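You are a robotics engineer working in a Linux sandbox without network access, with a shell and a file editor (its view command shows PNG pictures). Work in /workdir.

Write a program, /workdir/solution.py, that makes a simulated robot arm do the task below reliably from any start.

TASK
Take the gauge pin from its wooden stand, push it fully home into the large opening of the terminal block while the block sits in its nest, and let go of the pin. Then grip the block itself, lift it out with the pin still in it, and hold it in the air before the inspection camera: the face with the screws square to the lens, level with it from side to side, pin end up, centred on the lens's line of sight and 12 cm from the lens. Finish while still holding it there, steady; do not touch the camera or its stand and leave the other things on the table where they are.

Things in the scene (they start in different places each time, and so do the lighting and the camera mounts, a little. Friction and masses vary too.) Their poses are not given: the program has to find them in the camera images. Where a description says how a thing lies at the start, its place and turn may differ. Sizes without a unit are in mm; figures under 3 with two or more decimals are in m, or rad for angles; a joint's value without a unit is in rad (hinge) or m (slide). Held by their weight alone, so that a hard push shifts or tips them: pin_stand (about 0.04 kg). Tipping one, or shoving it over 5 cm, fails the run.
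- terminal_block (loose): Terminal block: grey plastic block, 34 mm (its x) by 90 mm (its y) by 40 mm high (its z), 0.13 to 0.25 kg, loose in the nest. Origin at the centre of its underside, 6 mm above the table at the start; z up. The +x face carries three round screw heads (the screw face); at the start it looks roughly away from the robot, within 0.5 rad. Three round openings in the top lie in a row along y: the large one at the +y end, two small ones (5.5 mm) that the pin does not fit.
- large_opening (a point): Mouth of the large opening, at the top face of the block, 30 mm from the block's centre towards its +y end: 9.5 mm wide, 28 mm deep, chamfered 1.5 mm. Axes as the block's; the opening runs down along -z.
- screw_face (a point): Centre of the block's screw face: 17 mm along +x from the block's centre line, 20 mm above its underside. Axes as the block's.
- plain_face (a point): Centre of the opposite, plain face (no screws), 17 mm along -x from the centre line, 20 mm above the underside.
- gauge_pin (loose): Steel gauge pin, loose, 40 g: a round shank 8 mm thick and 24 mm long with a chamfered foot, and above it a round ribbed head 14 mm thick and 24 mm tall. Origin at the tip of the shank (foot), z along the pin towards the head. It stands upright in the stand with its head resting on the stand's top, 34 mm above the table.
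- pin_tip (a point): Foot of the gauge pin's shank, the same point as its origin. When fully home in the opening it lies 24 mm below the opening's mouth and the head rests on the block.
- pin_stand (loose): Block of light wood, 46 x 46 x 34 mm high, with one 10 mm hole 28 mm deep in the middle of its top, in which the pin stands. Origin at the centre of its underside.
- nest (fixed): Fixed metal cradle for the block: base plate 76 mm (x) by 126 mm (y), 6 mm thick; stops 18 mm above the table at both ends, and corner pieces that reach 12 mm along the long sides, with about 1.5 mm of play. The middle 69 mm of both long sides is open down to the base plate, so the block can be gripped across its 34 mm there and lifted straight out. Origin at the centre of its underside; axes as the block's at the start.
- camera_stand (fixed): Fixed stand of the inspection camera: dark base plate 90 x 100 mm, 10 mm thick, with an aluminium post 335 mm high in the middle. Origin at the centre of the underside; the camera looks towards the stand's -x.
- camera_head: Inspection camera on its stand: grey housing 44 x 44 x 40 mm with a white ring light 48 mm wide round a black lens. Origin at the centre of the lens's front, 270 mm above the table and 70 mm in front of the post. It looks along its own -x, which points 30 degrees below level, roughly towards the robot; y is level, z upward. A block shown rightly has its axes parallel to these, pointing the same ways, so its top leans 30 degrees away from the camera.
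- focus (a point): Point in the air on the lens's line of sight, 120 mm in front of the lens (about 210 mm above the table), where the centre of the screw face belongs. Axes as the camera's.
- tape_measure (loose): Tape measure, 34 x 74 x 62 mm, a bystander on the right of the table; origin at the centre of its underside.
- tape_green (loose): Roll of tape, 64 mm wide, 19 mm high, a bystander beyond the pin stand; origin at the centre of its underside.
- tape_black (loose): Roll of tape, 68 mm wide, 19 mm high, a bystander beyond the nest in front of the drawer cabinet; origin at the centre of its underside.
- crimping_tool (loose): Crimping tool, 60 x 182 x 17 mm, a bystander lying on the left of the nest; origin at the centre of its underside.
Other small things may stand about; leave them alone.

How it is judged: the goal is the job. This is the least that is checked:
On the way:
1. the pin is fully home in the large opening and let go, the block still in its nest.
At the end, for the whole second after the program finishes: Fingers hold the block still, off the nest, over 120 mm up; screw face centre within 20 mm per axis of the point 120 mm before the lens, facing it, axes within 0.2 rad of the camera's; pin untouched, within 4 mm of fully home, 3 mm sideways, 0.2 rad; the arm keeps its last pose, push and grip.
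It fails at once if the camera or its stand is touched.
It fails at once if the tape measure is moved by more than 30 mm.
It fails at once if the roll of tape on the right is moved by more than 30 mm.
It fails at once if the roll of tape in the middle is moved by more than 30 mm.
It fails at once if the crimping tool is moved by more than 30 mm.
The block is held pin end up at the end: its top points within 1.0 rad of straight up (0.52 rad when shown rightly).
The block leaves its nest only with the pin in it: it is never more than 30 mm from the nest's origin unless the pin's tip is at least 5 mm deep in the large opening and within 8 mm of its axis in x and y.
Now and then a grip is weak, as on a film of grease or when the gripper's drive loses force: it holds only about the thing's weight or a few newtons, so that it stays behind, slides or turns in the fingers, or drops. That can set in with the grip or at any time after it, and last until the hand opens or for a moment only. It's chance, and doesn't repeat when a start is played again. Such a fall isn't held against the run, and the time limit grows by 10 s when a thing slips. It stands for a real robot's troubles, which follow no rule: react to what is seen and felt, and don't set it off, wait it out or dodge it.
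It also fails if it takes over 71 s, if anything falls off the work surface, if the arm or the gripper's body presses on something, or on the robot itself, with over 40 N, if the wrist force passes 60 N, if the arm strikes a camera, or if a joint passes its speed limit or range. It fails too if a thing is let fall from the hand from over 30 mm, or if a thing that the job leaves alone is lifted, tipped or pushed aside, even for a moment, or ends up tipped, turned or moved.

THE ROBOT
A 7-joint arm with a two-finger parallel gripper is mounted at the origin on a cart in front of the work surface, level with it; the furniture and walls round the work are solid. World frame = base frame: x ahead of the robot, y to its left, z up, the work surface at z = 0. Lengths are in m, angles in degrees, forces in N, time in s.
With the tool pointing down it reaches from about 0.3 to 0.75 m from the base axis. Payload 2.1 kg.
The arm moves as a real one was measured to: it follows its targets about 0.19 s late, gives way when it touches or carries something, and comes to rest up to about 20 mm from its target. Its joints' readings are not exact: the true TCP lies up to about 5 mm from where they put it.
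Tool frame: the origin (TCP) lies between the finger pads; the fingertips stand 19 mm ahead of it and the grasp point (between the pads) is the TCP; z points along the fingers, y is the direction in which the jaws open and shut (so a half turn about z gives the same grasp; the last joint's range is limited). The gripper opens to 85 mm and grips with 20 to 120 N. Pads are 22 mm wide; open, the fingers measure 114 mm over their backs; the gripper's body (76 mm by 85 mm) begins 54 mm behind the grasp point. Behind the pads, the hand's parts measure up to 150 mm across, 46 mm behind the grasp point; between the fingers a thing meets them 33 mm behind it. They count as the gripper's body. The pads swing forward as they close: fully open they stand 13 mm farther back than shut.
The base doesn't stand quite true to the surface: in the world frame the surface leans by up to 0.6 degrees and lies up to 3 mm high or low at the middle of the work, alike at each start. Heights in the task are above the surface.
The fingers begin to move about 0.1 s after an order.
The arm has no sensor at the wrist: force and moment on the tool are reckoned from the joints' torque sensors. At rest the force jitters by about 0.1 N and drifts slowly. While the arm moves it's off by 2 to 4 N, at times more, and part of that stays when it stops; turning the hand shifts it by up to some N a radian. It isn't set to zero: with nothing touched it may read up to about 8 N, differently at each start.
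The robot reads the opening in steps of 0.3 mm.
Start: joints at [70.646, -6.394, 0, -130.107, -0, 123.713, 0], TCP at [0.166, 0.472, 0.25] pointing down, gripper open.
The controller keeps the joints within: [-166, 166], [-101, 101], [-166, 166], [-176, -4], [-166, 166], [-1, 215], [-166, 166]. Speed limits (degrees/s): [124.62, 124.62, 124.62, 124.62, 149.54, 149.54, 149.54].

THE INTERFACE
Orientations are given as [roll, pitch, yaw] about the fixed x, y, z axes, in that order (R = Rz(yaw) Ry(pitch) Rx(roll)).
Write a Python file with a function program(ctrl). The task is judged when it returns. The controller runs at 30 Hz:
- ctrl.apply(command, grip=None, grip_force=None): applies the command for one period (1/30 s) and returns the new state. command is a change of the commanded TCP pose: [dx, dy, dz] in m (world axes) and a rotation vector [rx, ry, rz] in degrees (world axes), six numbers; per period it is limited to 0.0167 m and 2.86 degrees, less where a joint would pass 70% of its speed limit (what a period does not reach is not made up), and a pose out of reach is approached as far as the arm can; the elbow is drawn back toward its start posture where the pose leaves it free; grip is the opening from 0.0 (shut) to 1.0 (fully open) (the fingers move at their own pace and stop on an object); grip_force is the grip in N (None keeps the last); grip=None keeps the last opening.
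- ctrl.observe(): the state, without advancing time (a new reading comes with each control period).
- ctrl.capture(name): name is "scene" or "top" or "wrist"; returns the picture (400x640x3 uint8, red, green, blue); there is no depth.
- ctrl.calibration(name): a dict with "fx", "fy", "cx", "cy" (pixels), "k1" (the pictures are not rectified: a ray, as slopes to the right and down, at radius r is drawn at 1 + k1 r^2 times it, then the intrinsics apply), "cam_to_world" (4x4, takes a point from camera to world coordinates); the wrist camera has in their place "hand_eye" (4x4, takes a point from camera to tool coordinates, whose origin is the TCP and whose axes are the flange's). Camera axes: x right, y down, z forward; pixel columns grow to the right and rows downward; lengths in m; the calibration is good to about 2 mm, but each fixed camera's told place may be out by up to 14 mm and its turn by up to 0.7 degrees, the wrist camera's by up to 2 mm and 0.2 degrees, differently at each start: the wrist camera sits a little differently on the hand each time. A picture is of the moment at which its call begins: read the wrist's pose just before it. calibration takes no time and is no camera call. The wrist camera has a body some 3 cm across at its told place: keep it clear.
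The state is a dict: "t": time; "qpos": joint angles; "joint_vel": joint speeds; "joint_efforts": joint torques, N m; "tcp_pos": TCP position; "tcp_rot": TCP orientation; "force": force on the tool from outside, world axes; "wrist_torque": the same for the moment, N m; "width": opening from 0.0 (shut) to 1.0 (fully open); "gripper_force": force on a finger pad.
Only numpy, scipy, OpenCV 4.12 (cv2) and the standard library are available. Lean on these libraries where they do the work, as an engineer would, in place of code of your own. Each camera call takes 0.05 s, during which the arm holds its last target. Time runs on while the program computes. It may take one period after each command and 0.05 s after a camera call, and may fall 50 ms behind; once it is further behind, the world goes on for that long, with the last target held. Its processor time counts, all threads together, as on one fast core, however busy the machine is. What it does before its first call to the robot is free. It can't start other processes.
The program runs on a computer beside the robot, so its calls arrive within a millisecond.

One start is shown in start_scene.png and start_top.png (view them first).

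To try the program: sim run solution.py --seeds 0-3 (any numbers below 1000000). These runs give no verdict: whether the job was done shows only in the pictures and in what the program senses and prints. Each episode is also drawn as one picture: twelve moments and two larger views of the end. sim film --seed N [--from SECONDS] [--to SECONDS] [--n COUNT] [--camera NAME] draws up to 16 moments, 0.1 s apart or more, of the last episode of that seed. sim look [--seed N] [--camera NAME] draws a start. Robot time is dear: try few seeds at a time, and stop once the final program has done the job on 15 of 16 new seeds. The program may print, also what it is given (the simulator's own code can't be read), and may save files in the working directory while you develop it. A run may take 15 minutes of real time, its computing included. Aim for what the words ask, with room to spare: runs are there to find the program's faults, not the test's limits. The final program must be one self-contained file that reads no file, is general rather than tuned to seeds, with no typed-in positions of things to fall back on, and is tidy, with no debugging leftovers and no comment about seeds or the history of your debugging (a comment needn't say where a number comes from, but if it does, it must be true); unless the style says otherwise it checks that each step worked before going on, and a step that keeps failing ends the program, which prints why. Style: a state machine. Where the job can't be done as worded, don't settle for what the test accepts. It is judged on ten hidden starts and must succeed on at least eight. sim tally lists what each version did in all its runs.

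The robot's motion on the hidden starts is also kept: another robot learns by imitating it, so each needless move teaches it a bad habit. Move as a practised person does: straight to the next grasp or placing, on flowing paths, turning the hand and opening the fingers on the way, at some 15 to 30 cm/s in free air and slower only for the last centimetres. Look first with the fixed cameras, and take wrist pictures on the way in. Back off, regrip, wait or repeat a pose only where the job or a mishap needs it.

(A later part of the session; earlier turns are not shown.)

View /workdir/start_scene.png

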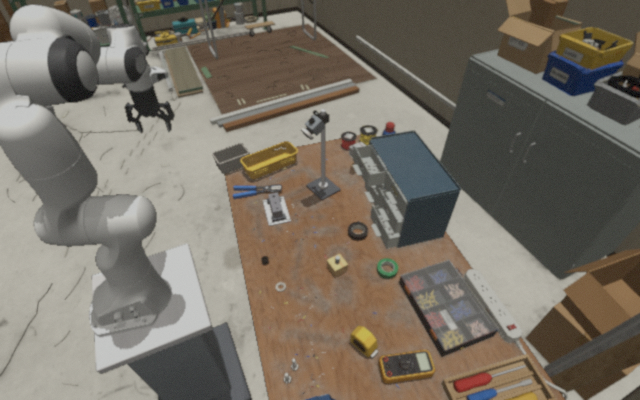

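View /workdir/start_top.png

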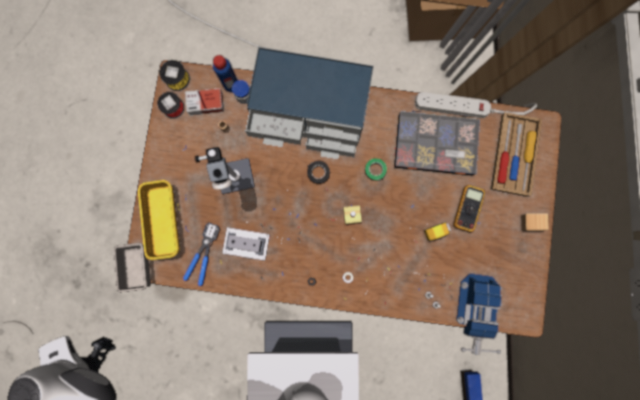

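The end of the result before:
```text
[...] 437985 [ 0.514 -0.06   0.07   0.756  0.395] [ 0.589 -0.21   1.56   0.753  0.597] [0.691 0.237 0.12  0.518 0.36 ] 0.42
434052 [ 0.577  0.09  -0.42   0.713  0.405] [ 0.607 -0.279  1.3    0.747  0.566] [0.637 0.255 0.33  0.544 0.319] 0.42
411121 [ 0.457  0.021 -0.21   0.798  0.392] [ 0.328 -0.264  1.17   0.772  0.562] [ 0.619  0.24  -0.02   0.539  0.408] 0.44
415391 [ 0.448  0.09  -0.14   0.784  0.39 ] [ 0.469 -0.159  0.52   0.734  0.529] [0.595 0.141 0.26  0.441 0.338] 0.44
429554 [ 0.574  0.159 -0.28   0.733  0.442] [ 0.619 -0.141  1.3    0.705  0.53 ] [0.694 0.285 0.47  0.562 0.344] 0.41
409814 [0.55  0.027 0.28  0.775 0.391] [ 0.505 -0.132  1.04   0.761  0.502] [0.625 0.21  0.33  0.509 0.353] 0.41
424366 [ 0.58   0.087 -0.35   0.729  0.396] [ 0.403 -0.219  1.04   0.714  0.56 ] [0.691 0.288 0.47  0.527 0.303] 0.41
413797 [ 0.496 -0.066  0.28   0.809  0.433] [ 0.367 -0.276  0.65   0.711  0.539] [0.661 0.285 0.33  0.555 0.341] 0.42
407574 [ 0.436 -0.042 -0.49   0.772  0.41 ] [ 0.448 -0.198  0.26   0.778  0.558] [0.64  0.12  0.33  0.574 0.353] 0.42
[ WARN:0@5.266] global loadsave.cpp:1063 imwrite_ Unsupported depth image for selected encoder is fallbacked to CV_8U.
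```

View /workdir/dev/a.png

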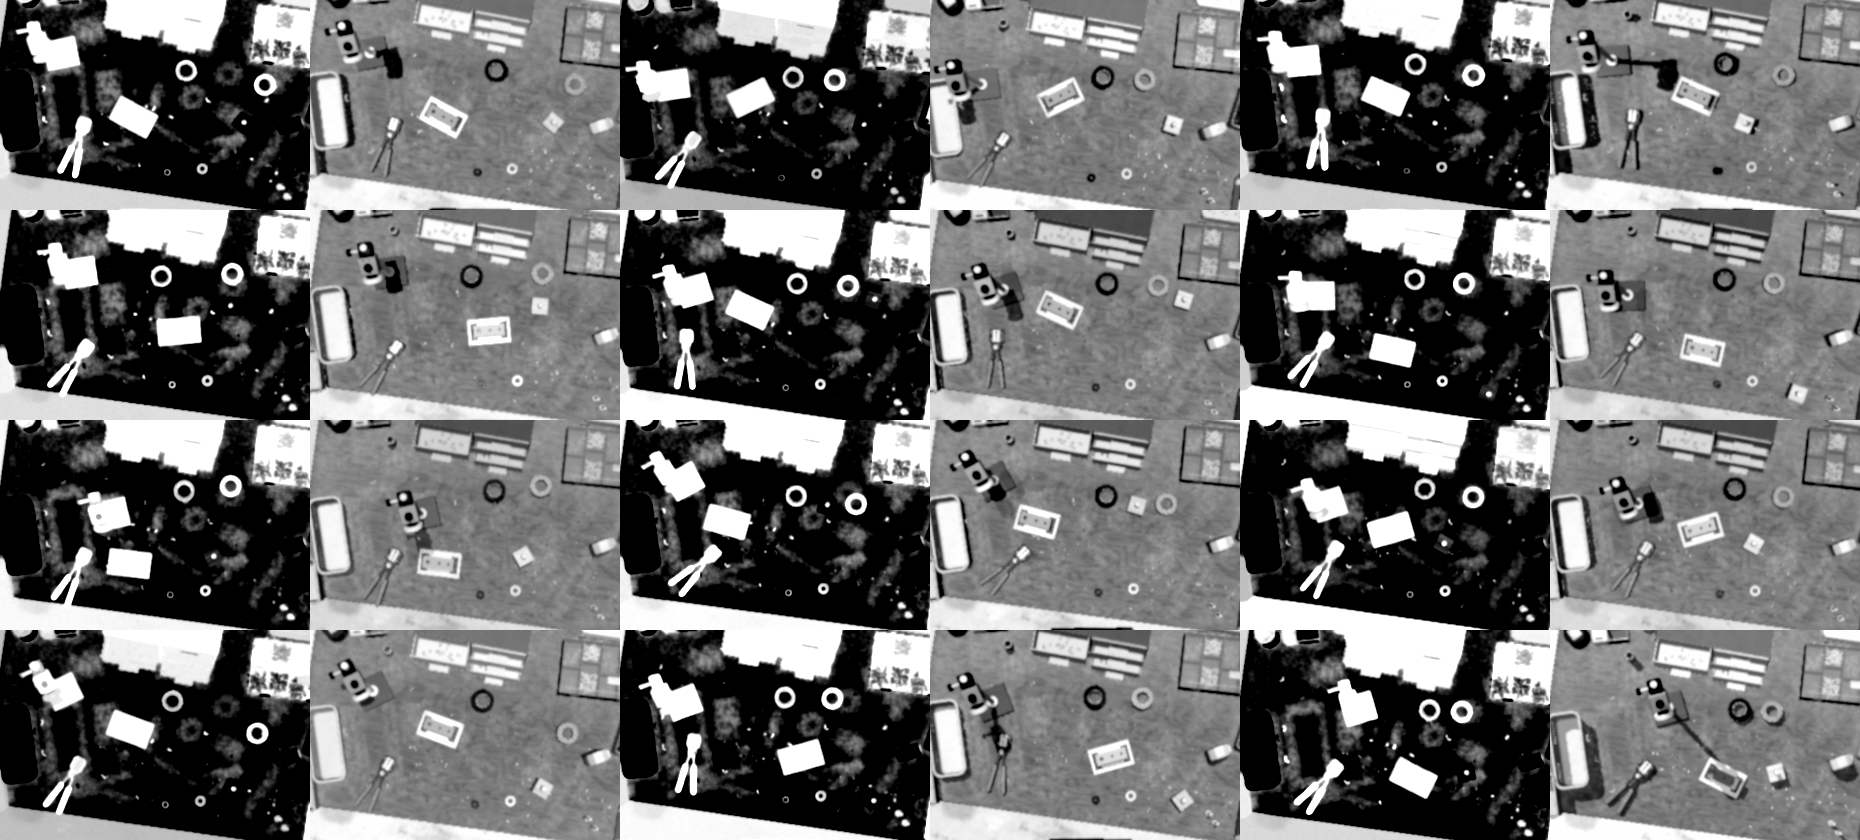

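```bash
cd /workdir; sed '/^if __name__/,$d' dev/vis.py > dev/ex1.py; cat >> dev/ex1.py <<'E'
import pickle
def down(yaw): return Rot.from_euler('xyz',[np.pi,0,yaw])
def program(ctrl):
    v=View(ctrl.capture('top'),ctrl.calibration('top'))
    a,F=search(v,.006,t_nest,np.arange(-.7,.71,.07)); b,_=search(v,.034,t_stand,np.arange(0,1.57,.13)); c,_=search(v,.01,t_base,np.arange(-.3,1.,.07))
    s=ctrl.observe(); print(s['t']); st={'p':s['tcp_pos'].copy(),'R':Rot.from_euler('xyz',s['tcp_rot'],degrees=True)}
    log=[];pics=[]
    def go(p,R,T,grip=None,hold=0):
        p0,R0=st['p'].copy(),st['R']; n=max(1,int(T*30)); rv=(R*R0.inv()).as_rotvec()
        for i in range(1,n+1+int(hold*30)):
            u=min(1,i/n); u=u**3*(10-15*u+6*u*u)
            pp=p0+(np.array(p)-p0)*u; RR=Rot.from_rotvec(rv*u)*R0
            s=ctrl.apply(np.r_[pp-st['p'],(RR*st['R'].inv()).as_rotvec(degrees=True)],grip=grip)
            st['p'],st['R']=pp,RR; log.append(dict(s,cp=pp,cR=RR.as_matrix()))
    def snap():
        s=ctrl.observe(); pics.append((s,ctrl.capture('wrist')))
    R=down(np.pi/2+a[2])
    go([.38,.1,.25],R,1.8);snap()
    go([b[0],b[1],.16],R,1.8,hold=1.5);snap()
    go([b[0],b[1],.095],R,.8,grip=.5,hold=1);snap()
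    for ax in range(3):
        for d in (.01,-.01):
            p=st['p'].copy();p[ax]+=d;go(p,R,2,hold=.5)
    for ax in range(3):
        for d in (.003,-.003):
            p=st['p'].copy();p[ax]+=d;go(p,R,0,hold=1)
    go([a[0],a[1],.16],R,1.8,hold=1,grip=.17);snap()
    go([a[0],a[1],.09],R,1,hold=1);snap()
    go([a[0],a[1],.09],R,.5,grip=.7,hold=.5);snap()
    f=np.r_[c[:2]-.2*np.array([np.cos(c[2]),np.sin(c[2])]),.215]
    RR=Rot.from_euler('z',c[2])*Rot.from_euler('y',-np.pi/6)*down(np.pi/2)
    go(f,RR,2,grip=.4,hold=1.5);snap()
    pickle.dump((log,pics,ctrl.calibration('wrist'),a,b,c,ctrl.capture('top'),ctrl.capture('scene')),open('/workdir/dev/ex1.pkl','wb'))
E
time sim run dev/ex1.py --seeds 0; python3 -c "import matplotlib; print('mpl')"
cat > dev/p1.py <<'E'
import pickle,cv2,numpy as np
log,pics,cal,a,b,c,top,sc=pickle.load(open('dev/ex1.pkl','rb'))
ims=[p[1][...,::-1] for p in pics]+[top[...,::-1],sc[...,::-1]]
cv2.imwrite('dev/a.png',np.vstack([np.hstack(ims[i:i+3]) for i in range(0,9,3)]))
from scipy.spatial.transform import Rotation as Rot
np.set_printoptions(precision=2,suppress=True,linewidth=200)
for l in log[::6]:
    e=(Rot.from_euler('xyz',l['tcp_rot'],degrees=True)*Rot.from_matrix(l['cR']).inv()).as_rotvec(degrees=True)
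    print('%.2f'%l['t'],l['cp']*1e3,(l['tcp_pos']-l['cp'])*1e3,e,l['force'])
E
python3 dev/p1.py
```

View /workdir/dev/a.png

```text
seed 0: ran (39.63 s, 0.43 s of it while the program computed)
  peaks (forces smoothed over 0.04 s; joint_speed as a share of its limit): {'wrist_N': 1.46, 'joint_speed': 0.42}
  printed:
    0.4833
seed 0 drawn, picture: /workdir/pics/film_13_0.png
1 run
0.52 [165.12 470.02 245.91] [-0.02  0.02 -0.  ] [-0.  0.  0.] [ 2.51  2.74 -4.75]
0.72 [168.93 463.47 245.99] [-3.82  6.56 -0.09] [-0.01  0.    0.15] [ 2.44  2.91 -4.72]
0.92 [185.31 435.26 246.3 ] [-16.58  30.56  -2.81] [-0.33  0.17  0.28] [ 1.67  4.13 -4.36]
1.12 [216.26 381.95 246.89] [-28.03  59.34  -6.71] [-0.9   0.6   0.36] [ 1.25  5.09 -6.16]
1.32 [257.69 310.62 247.67] [-30.08  78.21  -6.12] [-1.08  0.59  0.47] [ 0.81  5.24 -5.04]
1.52 [301.97 234.37 248.52] [-26.23  79.82  -4.05] [-0.88  0.44  0.31] [ 2.31  4.74 -4.99]
1.72 [340.63 167.8  249.25] [-21.63  65.04  -2.52] [-0.44  0.47 -0.04] [ 2.71  3.94 -6.27]
1.92 [366.93 122.5  249.75] [-15.67  42.69  -1.64] [ 0.28  0.35 -0.46] [ 3.84  3.19 -6.16]
2.12 [378.52 102.54 249.97] [-9.9  19.42 -2.98] [ 0.66  0.51 -0.84] [ 2.3   3.58 -7.11]
2.37 [380.01  99.98 249.99] [-5.36  2.28 -3.1 ] [ 0.75  0.51 -0.92] [ 1.51  4.26 -7.33]
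2.57 [382.33  93.8  248.4 ] [-6.93  6.45 -0.59] [ 0.43  0.28 -0.68] [ 1.68  4.91 -7.1 ]
2.77 [392.31  67.2  241.54] [-15.07  24.96   5.19] [-0.06  0.3  -0.46] [ 1.69  5.52 -6.78]
2.97 [411.18  16.92 228.58] [-25.26  48.54  12.15] [-0.12  0.38 -0.44] [ 2.66  5.67 -5.01]
3.17 [436.44 -50.35 211.23] [-32.87  65.99  17.35] [ 0.51  0.26 -0.59] [ 3.39  4.16 -6.22]
3.37 [ 463.43 -122.27  192.68] [-37.23  70.38  20.59] [ 0.91 -0.08 -0.69] [ 1.24  2.6  -5.03]
3.57 [ 487.   -185.05  176.49] [-37.37  65.    21.03] [ 1.66 -0.34 -0.97] [ 0.92  3.99 -5.1 ]
3.77 [ 503.03 -227.78  165.47] [-30.98  47.75  17.63] [ 1.56 -0.35 -1.08] [ 2.25  3.17 -5.75]
3.97 [ 510.1  -246.6   160.62] [-20.66  22.69   9.34] [ 0.68  0.02 -0.94] [ 1.37  3.1  -5.25]
4.17 [ 511. -249.  160.] [-11.1    5.68   0.33] [-0.05  0.48 -0.68] [ 2.04  4.52 -5.18]
4.37 [ 511. -249.  160.] [-6.31  3.77 -2.58] [-0.05  0.53 -0.53] [ 1.9   3.99 -6.07]
4.57 [ 511. -249.  160.] [-4.15  4.72 -2.79] [ 0.29  0.31 -0.46] [ 1.97  3.56 -5.52]
4.77 [ 511. -249.  160.] [-3.28  5.14 -3.61] [ 0.66  0.19 -0.5 ] [ 1.57  3.43 -5.44]
4.97 [ 511. -249.  160.] [-2.64  5.42 -4.36] [ 0.92  0.13 -0.42] [ 1.48  3.48 -5.48]
5.17 [ 511. -249.  160.] [-2.35  5.18 -4.98] [ 1.    0.16 -0.16] [ 1.29  3.15 -5.2 ]
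5.37 [ 511. -249.  160.] [-2.15  4.87 -5.52] [1.06 0.19 0.09] [ 1.48  3.47 -5.07]
5.57 [ 511. -249.  160.] [-1.96  4.61 -5.97] [1.11 0.22 0.32] [ 1.53  3.25 -5.12]
5.82 [ 511.   -249.    157.69] [-1.76  4.32 -4.09] [1.15 0.25 0.45] [ 1.61  3.43 -5.18]
6.02 [ 511.   -249.    137.47] [-1.75  4.97 15.24] [1.31 0.27 0.47] [ 1.74  3.34 -4.74]
6.22 [ 511.   -249.    108.64] [-2.08  4.61 31.34] [1.21 0.31 0.45] [ 3.31  2.66 -4.27]
6.42 [ 511.   -249.     95.33] [-3.95  3.99 15.7 ] [0.81 0.8  0.49] [ 2.47  3.24 -5.06]
6.62 [ 511. -249.   95.] [-4.48  3.9  -1.54] [0.74 1.15 0.55] [ 2.24  3.68 -4.83]
6.82 [ 511. -249.   95.] [-3.88  4.   -2.96] [0.9  0.97 0.49] [ 1.91  3.93 -4.44]
7.02 [ 511. -249.   95.] [-3.54  4.33 -3.33] [1.11 0.83 0.44] [ 1.63  3.97 -4.52]
7.22 [ 511. -249.   95.] [-3.2   4.86 -3.67] [1.31 0.72 0.41] [ 1.6   4.19 -4.42]
7.42 [ 511. -249.   95.] [-3.13  4.98 -3.97] [1.38 0.7  0.44] [ 1.71  3.88 -4.67]
7.67 [ 511.03 -249.     95.  ] [-3.16  4.97 -4.28] [1.39 0.7  0.44] [ 2.16  4.07 -4.73]
7.87 [ 511.35 -249.     95.  ] [-3.44  5.05 -4.47] [1.39 0.7  0.44] [ 2.27  4.11 -4.59]
8.07 [ 512.22 -249.     95.  ] [-4.2   5.21 -4.66] [1.4  0.7  0.44] [ 2.32  4.09 -4.57]
8.27 [ 513.62 -249.     95.  ] [-5.25  5.49 -4.67] [1.41 0.69 0.45] [ 2.1   4.08 -4.63]
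8.47 [ 515.38 -249.     95.  ] [-5.81  5.7  -4.03] [1.38 0.6  0.45] [ 1.89  3.83 -4.68]
8.67 [ 517.24 -249.     95.  ] [-6.09  5.89 -3.12] [1.33 0.47 0.45] [ 1.61  3.83 -5.16]
8.87 [ 518.9 -249.    95. ] [-6.16  6.08 -2.18] [1.28 0.34 0.45] [ 1.72  4.07 -5.24]
9.07 [ 520.13 -249.     95.  ] [-5.99  6.23 -1.34] [1.24 0.23 0.46] [ 1.19  3.36 -5.29]
9.27 [ 520.81 -249.     95.  ] [-5.66  6.33 -0.73] [1.2  0.15 0.46] [ 1.22  3.54 -4.9 ]
9.47 [ 521. -249.   95.] [-5.3   6.36 -0.41] [1.19 0.11 0.46] [ 1.34  3.42 -5.18]
9.67 [ 521. -249.   95.] [-5.18  6.33 -0.35] [1.18 0.1  0.45] [ 1.21  3.29 -5.19]
9.87 [ 521. -249.   95.] [-5.18  6.31 -0.38] [1.18 0.11 0.45] [ 1.3   3.3  -5.23]
10.07 [ 521. -249.   95.] [-5.18  6.3  -0.41] [1.19 0.11 0.45] [ 1.3   3.18 -5.01]
10.27 [ 520.87 -249.     95.  ] [-5.05  6.3  -0.43] [1.19 0.11 0.45] [ 1.36  3.3  -5.07]
10.47 [ 520.28 -249.     95.  ] [-4.51  6.25 -0.47] [1.19 0.12 0.45] [ 1.51  3.4  -4.96]
10.67 [ 519.14 -249.     95.  ] [-3.51  6.   -0.5 ] [1.19 0.13 0.45] [ 1.63  3.4  -4.79]
10.87 [ 517.53 -249.     95.  ] [-2.15  5.52 -0.53] [1.19 0.13 0.45] [ 1.59  3.65 -4.51]
11.07 [ 515.69 -249.     95.  ] [-0.64  4.85 -0.55] [1.19 0.13 0.43] [ 1.85  3.82 -4.83]
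11.27 [ 513.89 -249.     95.  ] [ 0.8   4.11 -0.57] [1.18 0.14 0.4 ] [ 1.58  3.76 -5.05]
11.47 [ 512.42 -249.     95.  ] [ 1.9   3.43 -0.61] [1.18 0.15 0.37] [ 1.6   3.82 -5.27]
11.67 [ 511.46 -249.     95.  ] [ 2.    3.13 -1.11] [1.21 0.21 0.35] [ 1.81  3.85 -4.95]
11.87 [ 511.05 -249.     95.  ] [ 1.61  3.09 -1.65] [1.25 0.28 0.35] [ 2.29  3.69 -5.1 ]
12.07 [ 511. -249.   95.] [ 1.34  3.08 -1.87] [1.27 0.31 0.37] [ 2.82  3.52 -5.17]
12.27 [ 511. -249.   95.] [ 1.32  3.09 -1.9 ] [1.28 0.31 0.4 ] [ 2.63  3.55 -5.09]
12.47 [ 511. -249.   95.] [ 1.31  3.09 -1.91] [1.28 0.31 0.42] [ 2.68  3.76 -5.07]
12.67 [ 511.   -248.97   95.  ] [ 1.3   3.07 -1.92] [1.29 0.31 0.43] [ 2.64  3.69 -5.06]
12.87 [ 511.   -248.65   95.  ] [ 1.32  2.79 -1.93] [1.29 0.31 0.43] [ 2.73  3.67 -4.99]
13.07 [ 511.   -247.78   95.  ] [ 1.37  2.25 -2.  ] [1.29 0.32 0.43] [ 2.96  3.52 -4.9 ]
13.27 [ 511.   -246.38   95.  ] [ 1.46  1.74 -2.24] [1.31 0.35 0.43] [ 2.55  2.97 -5.09]
13.47 [ 511.   -244.62   95.  ] [ 1.57  1.35 -2.61] [1.34 0.4  0.43] [ 1.68  2.89 -4.95]
13.67 [ 511.   -242.76   95.  ] [ 1.67  1.1  -3.07] [1.38 0.46 0.43] [ 1.83  2.49 -4.93]
13.87 [ 511.  -241.1   95. ] [ 1.75  1.07 -3.54] [1.43 0.52 0.42] [ 1.89  2.52 -4.75]
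14.07 [ 511.   -239.87   95.  ] [ 1.81  1.26 -3.96] [1.46 0.58 0.42] [ 1.51  2.82 -4.77]
14.27 [ 511.   -239.19   95.  ] [ 1.85  1.62 -4.26] [1.49 0.62 0.41] [ 1.29  2.74 -4.63]
14.47 [ 511. -239.   95.] [ 1.86  1.98 -4.42] [1.5  0.64 0.41] [ 1.49  2.51 -4.65]
14.67 [ 511. -239.   95.] [ 1.87  2.15 -4.47] [1.5  0.65 0.4 ] [ 1.47  2.43 -4.66]
14.87 [ 511. -239.   95.] [ 1.88  2.17 -4.46] [1.5  0.65 0.4 ] [ 1.4   2.54 -4.72]
15.07 [ 511. -239.   95.] [ 1.9   2.22 -4.46] [1.49 0.65 0.41] [ 1.38  2.48 -4.76]
15.27 [ 511.   -239.13   95.  ] [ 1.92  2.39 -4.47] [1.49 0.65 0.41] [ 1.4   2.38 -4.64]
15.47 [ 511.   -239.72   95.  ] [ 1.92  2.97 -4.47] [1.49 0.65 0.41] [ 1.37  2.37 -4.66]
15.67 [ 511.   -240.86   95.  ] [ 1.91  4.09 -4.47] [1.49 0.65 0.41] [ 1.42  2.42 -4.77]
15.87 [ 511.   -242.47   95.  ] [ 1.61  5.04 -4.46] [1.48 0.66 0.35] [ 1.28  3.03 -4.74]
16.07 [ 511.   -244.31   95.  ] [ 0.98  5.55 -4.47] [1.47 0.66 0.23] [ 1.61  3.75 -4.96]
16.27 [ 511.   -246.11   95.  ] [ 0.3   5.89 -4.47] [1.45 0.67 0.09] [ 1.58  4.07 -4.62]
16.47 [ 511.   -247.58   95.  ] [-0.33  6.03 -4.47] [ 1.44  0.68 -0.03] [ 1.54  4.22 -4.82]
16.67 [ 511.   -248.54   95.  ] [-0.85  5.9  -4.47] [ 1.42  0.68 -0.13] [ 1.69  4.67 -5.1 ]
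16.87 [ 511.   -248.95   95.  ] [-1.19  5.6  -4.47] [ 1.41  0.69 -0.19] [ 1.8   4.69 -5.28]
17.07 [ 511. -249.   95.] [-1.33  5.35 -4.46] [ 1.41  0.69 -0.22] [ 1.93  4.43 -5.23]
17.27 [ 511. -249.   95.] [-1.35  5.3  -4.47] [ 1.4   0.69 -0.21] [ 1.89  4.53 -5.26]
17.47 [ 511. -249.   95.] [-1.37  5.28 -4.47] [ 1.4   0.69 -0.21] [ 1.86  4.28 -5.23]
17.67 [ 511.   -249.     95.03] [-1.4   5.21 -4.49] [ 1.39  0.69 -0.21] [ 1.71  4.23 -5.37]
17.87 [ 511.   -249.     95.35] [-1.43  5.15 -4.83] [ 1.39  0.7  -0.21] [ 1.69  4.35 -5.39]
18.07 [ 511.   -249.     96.22] [-1.45  5.11 -5.69] [ 1.39  0.7  -0.21] [ 1.77  4.53 -5.29]
18.27 [ 511.   -249.     97.62] [-1.46  5.08 -7.08] [ 1.38  0.7  -0.2 ] [ 1.77  4.47 -5.42]
18.47 [ 511.   -249.     99.38] [-1.22  4.92 -8.17] [ 1.35  0.64 -0.2 ] [ 1.88  3.94 -5.36]
18.67 [ 511.   -249.    101.24] [-0.58  4.59 -8.35] [ 1.27  0.49 -0.19] [ 1.43  3.99 -5.75]
18.87 [ 511.  -249.   102.9] [ 0.11  4.25 -8.19] [ 1.19  0.32 -0.19] [ 1.49  3.57 -5.97]
19.07 [ 511.   -249.    104.13] [ 0.67  3.95 -7.9 ] [ 1.12  0.18 -0.18] [ 1.92  3.02 -6.22]
19.27 [ 511.   -249.    104.81] [ 1.09  3.75 -7.46] [ 1.07  0.08 -0.18] [ 1.99  3.51 -6.29]
19.47 [ 511. -249.  105.] [ 1.31  3.64 -7.06] [ 1.05  0.03 -0.18] [ 1.8   3.38 -6.47]
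19.67 [ 511. -249.  105.] [ 1.36  3.62 -6.93] [ 1.04  0.02 -0.18] [ 1.96  3.62 -6.41]
19.87 [ 511. -249.  105.] [ 1.35  3.61 -6.93] [ 1.04  0.02 -0.17] [ 1.98  3.49 -6.33]
20.07 [ 511. -249.  105.] [ 1.36  3.61 -6.93] [ 1.05  0.02 -0.17] [ 2.06  3.56 -6.34]
20.27 [ 511.   -249.    104.87] [ 1.35  3.61 -6.8 ] [ 1.05  0.02 -0.17] [ 2.03  3.65 -6.4 ]
20.47 [ 511.   -249.    104.28] [ 1.35  3.61 -6.22] [ 1.05  0.02 -0.17] [ 2.09  3.49 -6.36]
20.67 [ 511.   -249.    103.14] [ 1.36  3.61 -5.07] [ 1.05  0.02 -0.17] [ 2.16  3.62 -6.4 ]
20.87 [ 511.   -249.    101.53] [ 1.35  3.59 -3.46] [ 1.05  0.02 -0.17] [ 2.04  3.65 -6.4 ]
21.07 [ 511.   -249.     99.69] [ 1.34  3.58 -1.62] [ 1.05  0.02 -0.17] [ 2.05  3.64 -6.35]
21.27 [ 511.   -249.     97.89] [1.33 3.56 0.18] [ 1.05  0.02 -0.17] [ 2.11  3.68 -6.35]
21.47 [ 511.   -249.     96.42] [1.04 3.68 1.41] [ 1.06  0.05 -0.17] [ 2.16  3.73 -6.35]
21.67 [ 511.   -249.     95.46] [0.35 4.   1.74] [ 1.1   0.13 -0.17] [ 2.69  3.76 -6.47]
21.87 [ 511.   -249.     95.05] [-0.02  4.18  1.46] [ 1.14  0.2  -0.17] [ 2.9   3.84 -5.82]
22.07 [ 511. -249.   95.] [-0.19  4.25  1.07] [ 1.15  0.24 -0.17] [ 2.89  3.86 -5.56]
22.27 [ 511. -249.   95.] [-0.21  4.26  1.02] [ 1.16  0.24 -0.17] [ 2.75  3.91 -5.64]
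22.47 [ 511. -249.   95.] [-0.2   4.26  1.02] [ 1.16  0.24 -0.17] [ 2.73  3.89 -5.73]
22.67 [ 514. -249.   95.] [-3.16  4.38  0.99] [ 1.16  0.24 -0.16] [ 2.63  3.6  -5.69]
22.87 [ 514. -249.   95.] [-2.83  5.29  0.77] [ 1.2   0.25 -0.07] [ 2.97  4.05 -5.65]
23.07 [ 514. -249.   95.] [-2.82  5.38  0.72] [ 1.2   0.25 -0.06] [ 2.79  3.77 -5.64]
23.27 [ 514. -249.   95.] [-2.81  5.38  0.72] [ 1.2   0.25 -0.06] [ 2.78  3.86 -5.67]
23.47 [ 514. -249.   95.] [-2.81  5.38  0.72] [ 1.2   0.25 -0.06] [ 2.76  3.84 -5.66]
23.67 [ 511. -249.   95.] [0.18 5.36 0.72] [ 1.2   0.25 -0.06] [ 2.81  3.93 -5.72]
23.87 [ 511. -249.   95.] [-0.14  4.69  0.72] [ 1.2   0.26 -0.14] [ 2.76  3.98 -5.84]
24.07 [ 511. -249.   95.] [-0.26  4.45  0.71] [ 1.2   0.26 -0.16] [ 2.82  4.15 -6.04]
24.27 [ 511. -249.   95.] [-0.25  4.45  0.72] [ 1.2   0.26 -0.16] [ 2.9   4.09 -6.03]
24.47 [ 511. -249.   95.] [-0.26  4.45  0.72] [ 1.2   0.26 -0.16] [ 2.92  4.06 -6.02]
24.67 [ 511. -246.   95.] [-0.26  1.45  0.72] [ 1.2   0.26 -0.16] [ 2.87  4.11 -6.07]
24.87 [ 511. -246.   95.] [-0.07  2.97  0.34] [ 1.26  0.29 -0.03] [ 2.54  3.82 -6.08]
25.07 [ 511. -246.   95.] [-0.03  3.54  0.19] [1.28 0.3  0.02] [ 2.51  3.55 -6.02]
25.27 [ 511. -246.   95.] [-0.03  3.55  0.19] [1.28 0.3  0.02] [ 2.44  3.54 -6.08]
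25.47 [ 511. -246.   95.] [-0.02  3.54  0.19] [1.28 0.3  0.02] [ 2.47  3.56 -6.02]
25.67 [ 511. -249.   95.] [-0.03  6.54  0.19] [1.28 0.3  0.02] [ 2.55  3.51 -6.08]
25.87 [ 511. -249.   95.] [-0.33  5.92  0.19] [ 1.28  0.3  -0.05] [ 2.32  3.85 -5.93]
26.07 [ 511. -249.   95.] [-0.66  5.22  0.19] [ 1.28  0.3  -0.13] [ 2.62  3.89 -5.42]
26.27 [ 511. -249.   95.] [-0.67  5.21  0.19] [ 1.28  0.3  -0.13] [ 2.6   3.83 -5.5 ]
26.47 [ 511. -249.   95.] [-0.67  5.21  0.19] [ 1.28  0.3  -0.13] [ 2.67  3.87 -5.5 ]
26.67 [ 511. -249.   95.] [-0.67  5.21  0.19] [ 1.28  0.3  -0.13] [ 2.63  3.81 -5.62]
26.87 [ 511. -249.   98.] [-0.67  5.2  -2.82] [ 1.28  0.3  -0.13] [ 2.53  3.75 -5.63]
27.07 [ 511. -249.   98.] [-0.67  5.2  -2.81] [ 1.28  0.3  -0.13] [ 2.57  3.75 -5.64]
27.27 [ 511. -249.   98.] [-0.67  5.2  -2.81] [ 1.28  0.3  -0.13] [ 2.55  3.86 -5.51]
27.47 [ 511. -249.   98.] [-0.67  5.2  -2.81] [ 1.28  0.3  -0.13] [ 2.6   3.8  -5.58]
27.67 [ 511. -249.   98.] [-0.67  5.2  -2.81] [ 1.28  0.3  -0.13] [ 2.52  3.8  -5.58]
27.87 [ 511. -249.   95.] [-0.67  5.2   0.19] [ 1.28  0.3  -0.12] [ 2.55  3.75 -5.56]
28.07 [ 511. -249.   95.] [-0.67  5.2   0.19] [ 1.28  0.3  -0.12] [ 2.62  3.73 -5.62]
28.27 [ 511. -249.   95.] [-0.67  5.2   0.19] [ 1.28  0.3  -0.12] [ 2.59  3.85 -5.7 ]
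28.47 [ 511. -249.   95.] [-0.67  5.2   0.19] [ 1.28  0.3  -0.12] [ 2.66  3.85 -5.52]
28.67 [ 511. -249.   95.] [-0.67  5.2   0.19] [ 1.28  0.3  -0.12] [ 2.67  3.82 -5.69]
28.87 [ 511.05 -247.81   95.24] [-0.72  4.01 -0.05] [ 1.28  0.3  -0.12] [ 2.68  3.89 -5.58]
29.07 [ 511.71 -233.57   98.07] [-1.06 -9.48 -2.9 ] [ 1.3   0.3  -0.04] [ 2.45  3.08 -5.52]
29.27 [ 513.37 -197.26  105.28] [  0.17 -33.93 -11.26] [1.57 0.43 0.2 ] [ 2.49  1.   -6.12]
29.47 [ 515.95 -140.99  116.47] [  3.63 -53.12 -18.94] [1.75 0.62 0.32] [ 3.19  1.26 -6.7 ]
29.67 [519.02 -74.16 129.75] [  8.16 -58.83 -20.53] [1.71 0.32 0.53] [ 3.34  1.87 -6.89]
29.87 [521.99  -9.51 142.6 ] [  9.47 -52.25 -18.75] [ 1.66 -0.13  0.73] [ 1.84  3.35 -4.78]
30.07 [524.3   40.88 152.62] [  6.91 -36.82 -14.66] [ 1.65 -0.16  0.82] [ 3.49  1.87 -5.07]
30.27 [525.61  69.59 158.33] [  2.3  -17.59 -10.91] [ 1.56 -0.18  0.79] [ 2.75  3.85 -4.32]
30.47 [525.99  77.84 159.97] [-0.63 -1.37 -8.05] [ 1.45 -0.15  0.68] [ 4.18  2.86 -5.25]
30.67 [526.  78. 160.] [-0.6   4.39 -6.65] [ 1.45 -0.14  0.57] [ 3.73  2.42 -5.12]
30.87 [526.  78. 160.] [-0.43  3.1  -6.66] [ 1.4  -0.12  0.43] [ 3.73  2.72 -4.5 ]
31.07 [526.  78. 160.] [-0.37  2.45 -6.79] [ 1.32 -0.12  0.38] [ 3.59  2.81 -4.48]
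31.27 [526.  78. 160.] [-0.36  2.5  -6.86] [ 1.25 -0.12  0.41] [ 3.78  2.81 -4.6 ]
31.47 [526.  78. 160.] [-0.3   2.34 -6.91] [ 1.18 -0.13  0.42] [ 3.6   2.98 -4.53]
31.72 [526.    78.   158.65] [-0.23  2.14 -5.61] [ 1.1  -0.14  0.42] [ 3.65  3.01 -4.37]
31.92 [526.    78.   145.31] [-0.23  1.92  7.64] [ 1.05 -0.14  0.42] [ 3.71  3.02 -4.15]
32.12 [526.    78.   120.64] [-2.3   1.61 25.76] [0.99 0.43 0.4 ] [ 3.69  2.72 -3.01]
32.32 [526.    78.    98.53] [-3.91  1.71 25.16] [1.11 0.79 0.35] [ 2.55  3.83 -3.64]
32.52 [526.    78.    90.19] [-4.6   1.6   9.13] [1.16 1.09 0.35] [ 1.91  3.18 -5.63]
32.72 [526.  78.  90.] [-4.65  1.64 -1.  ] [1.16 1.22 0.34] [ 2.14  2.27 -4.3 ]
32.92 [526.  78.  90.] [-4.26  1.7  -1.25] [1.1  1.13 0.37] [ 1.56  2.21 -3.66]
33.12 [526.  78.  90.] [-4.17  1.59 -1.28] [1.03 1.1  0.39] [ 1.59  2.42 -3.47]
33.32 [526.  78.  90.] [-4.14  1.39 -1.32] [0.96 1.09 0.4 ] [ 1.76  2.37 -3.5 ]
33.52 [526.  78.  90.] [-4.11  1.21 -1.37] [0.9  1.08 0.41] [ 1.75  2.62 -3.73]
33.77 [526.  78.  90.] [-4.1   1.06 -1.42] [0.83 1.08 0.43] [ 1.79  2.7  -3.9 ]
33.97 [526.  78.  90.] [-4.07  0.92 -1.45] [0.78 1.07 0.43] [ 1.54  2.51 -3.73]
34.17 [526.  78.  90.] [-4.04  0.79 -1.47] [0.73 1.06 0.44] [ 1.68  2.61 -3.74]
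34.37 [526.  78.  90.] [-4.03  0.67 -1.5 ] [0.68 1.05 0.45] [ 1.91  2.53 -3.75]
34.57 [526.  78.  90.] [-4.02  0.56 -1.53] [0.64 1.05 0.46] [ 1.79  2.52 -3.51]
34.82 [525.99  78.47  90.33] [-3.98 -0.01 -1.87] [0.61 1.12 0.36] [ 1.88  2.62 -3.59]
35.02 [525.84  84.22  94.44] [-3.18 -4.78 -5.73] [ 0.75  1.95 -0.78] [ 1.81  2.33 -4.28]
35.22 [525.46  99.35 105.23] [  0.76 -12.41 -14.65] [ 1.18  3.55 -3.17] [ 1.44  1.52 -5.77]
35.42 [524.85 123.84 122.7 ] [  5.88 -20.85 -23.6 ] [ 1.29  5.15 -5.35] [ 1.88  0.29 -6.4 ]
35.62 [524.07 154.69 144.71] [  8.39 -25.56 -28.11] [ 1.29  6.24 -6.64] [ 1.78  1.66 -6.27]
35.82 [523.26 187.26 167.94] [  8.53 -25.73 -28.26] [ 1.17  6.59 -6.65] [-1.34  1.91 -5.26]
36.02 [522.52 216.45 188.77] [  7.31 -22.95 -25.25] [ 0.81  6.12 -5.64] [ 0.55  2.67 -2.88]
36.22 [521.98 238.03 204.16] [  5.57 -17.12 -20.04] [ 0.42  4.96 -4.13] [ 2.09  3.52 -5.2 ]
36.42 [521.68 249.86 212.6 ] [  4.17  -9.67 -13.88] [ 0.05  3.48 -2.26] [-0.9   3.17 -6.53]
36.62 [521.6  253.17 214.96] [ 3.55 -3.26 -8.71] [-0.23  2.19 -0.6 ] [-1.17  3.59 -5.77]
36.82 [521.6  253.23 215.  ] [ 3.35 -0.7  -6.93] [-0.38  1.69  0.12] [-1.22  3.05 -5.84]
37.02 [521.6  253.23 215.  ] [ 3.19 -0.34 -6.94] [-0.42  1.66  0.24] [-0.98  3.18 -6.04]
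37.22 [521.6  253.23 215.  ] [ 2.9   0.24 -6.94] [-0.42  1.66  0.3 ] [-0.87  2.75 -5.5 ]
37.42 [521.6  253.23 215.  ] [ 2.64  0.77 -6.94] [-0.41  1.66  0.34] [-0.74  2.53 -5.44]
37.62 [521.6  253.23 215.  ] [ 2.63  0.79 -6.94] [-0.41  1.65  0.35] [-0.57  2.38 -5.49]
37.82 [521.6  253.23 215.  ] [ 2.65  0.73 -6.95] [-0.42  1.65  0.34] [-0.68  2.36 -5.36]
38.02 [521.6  253.23 215.  ] [ 2.65  0.74 -6.95] [-0.42  1.65  0.34] [-0.71  2.36 -5.37]

real	0m49.432s
user	0m0.032s
sys	0m0.001s
Traceback (most recent call last):
  File "<string>", line 1, in <module>
    import matplotlib; print('mpl')
    ^^^^^^^^^^^^^^^^^
ModuleNotFoundError: No module named 'matplotlib'
```

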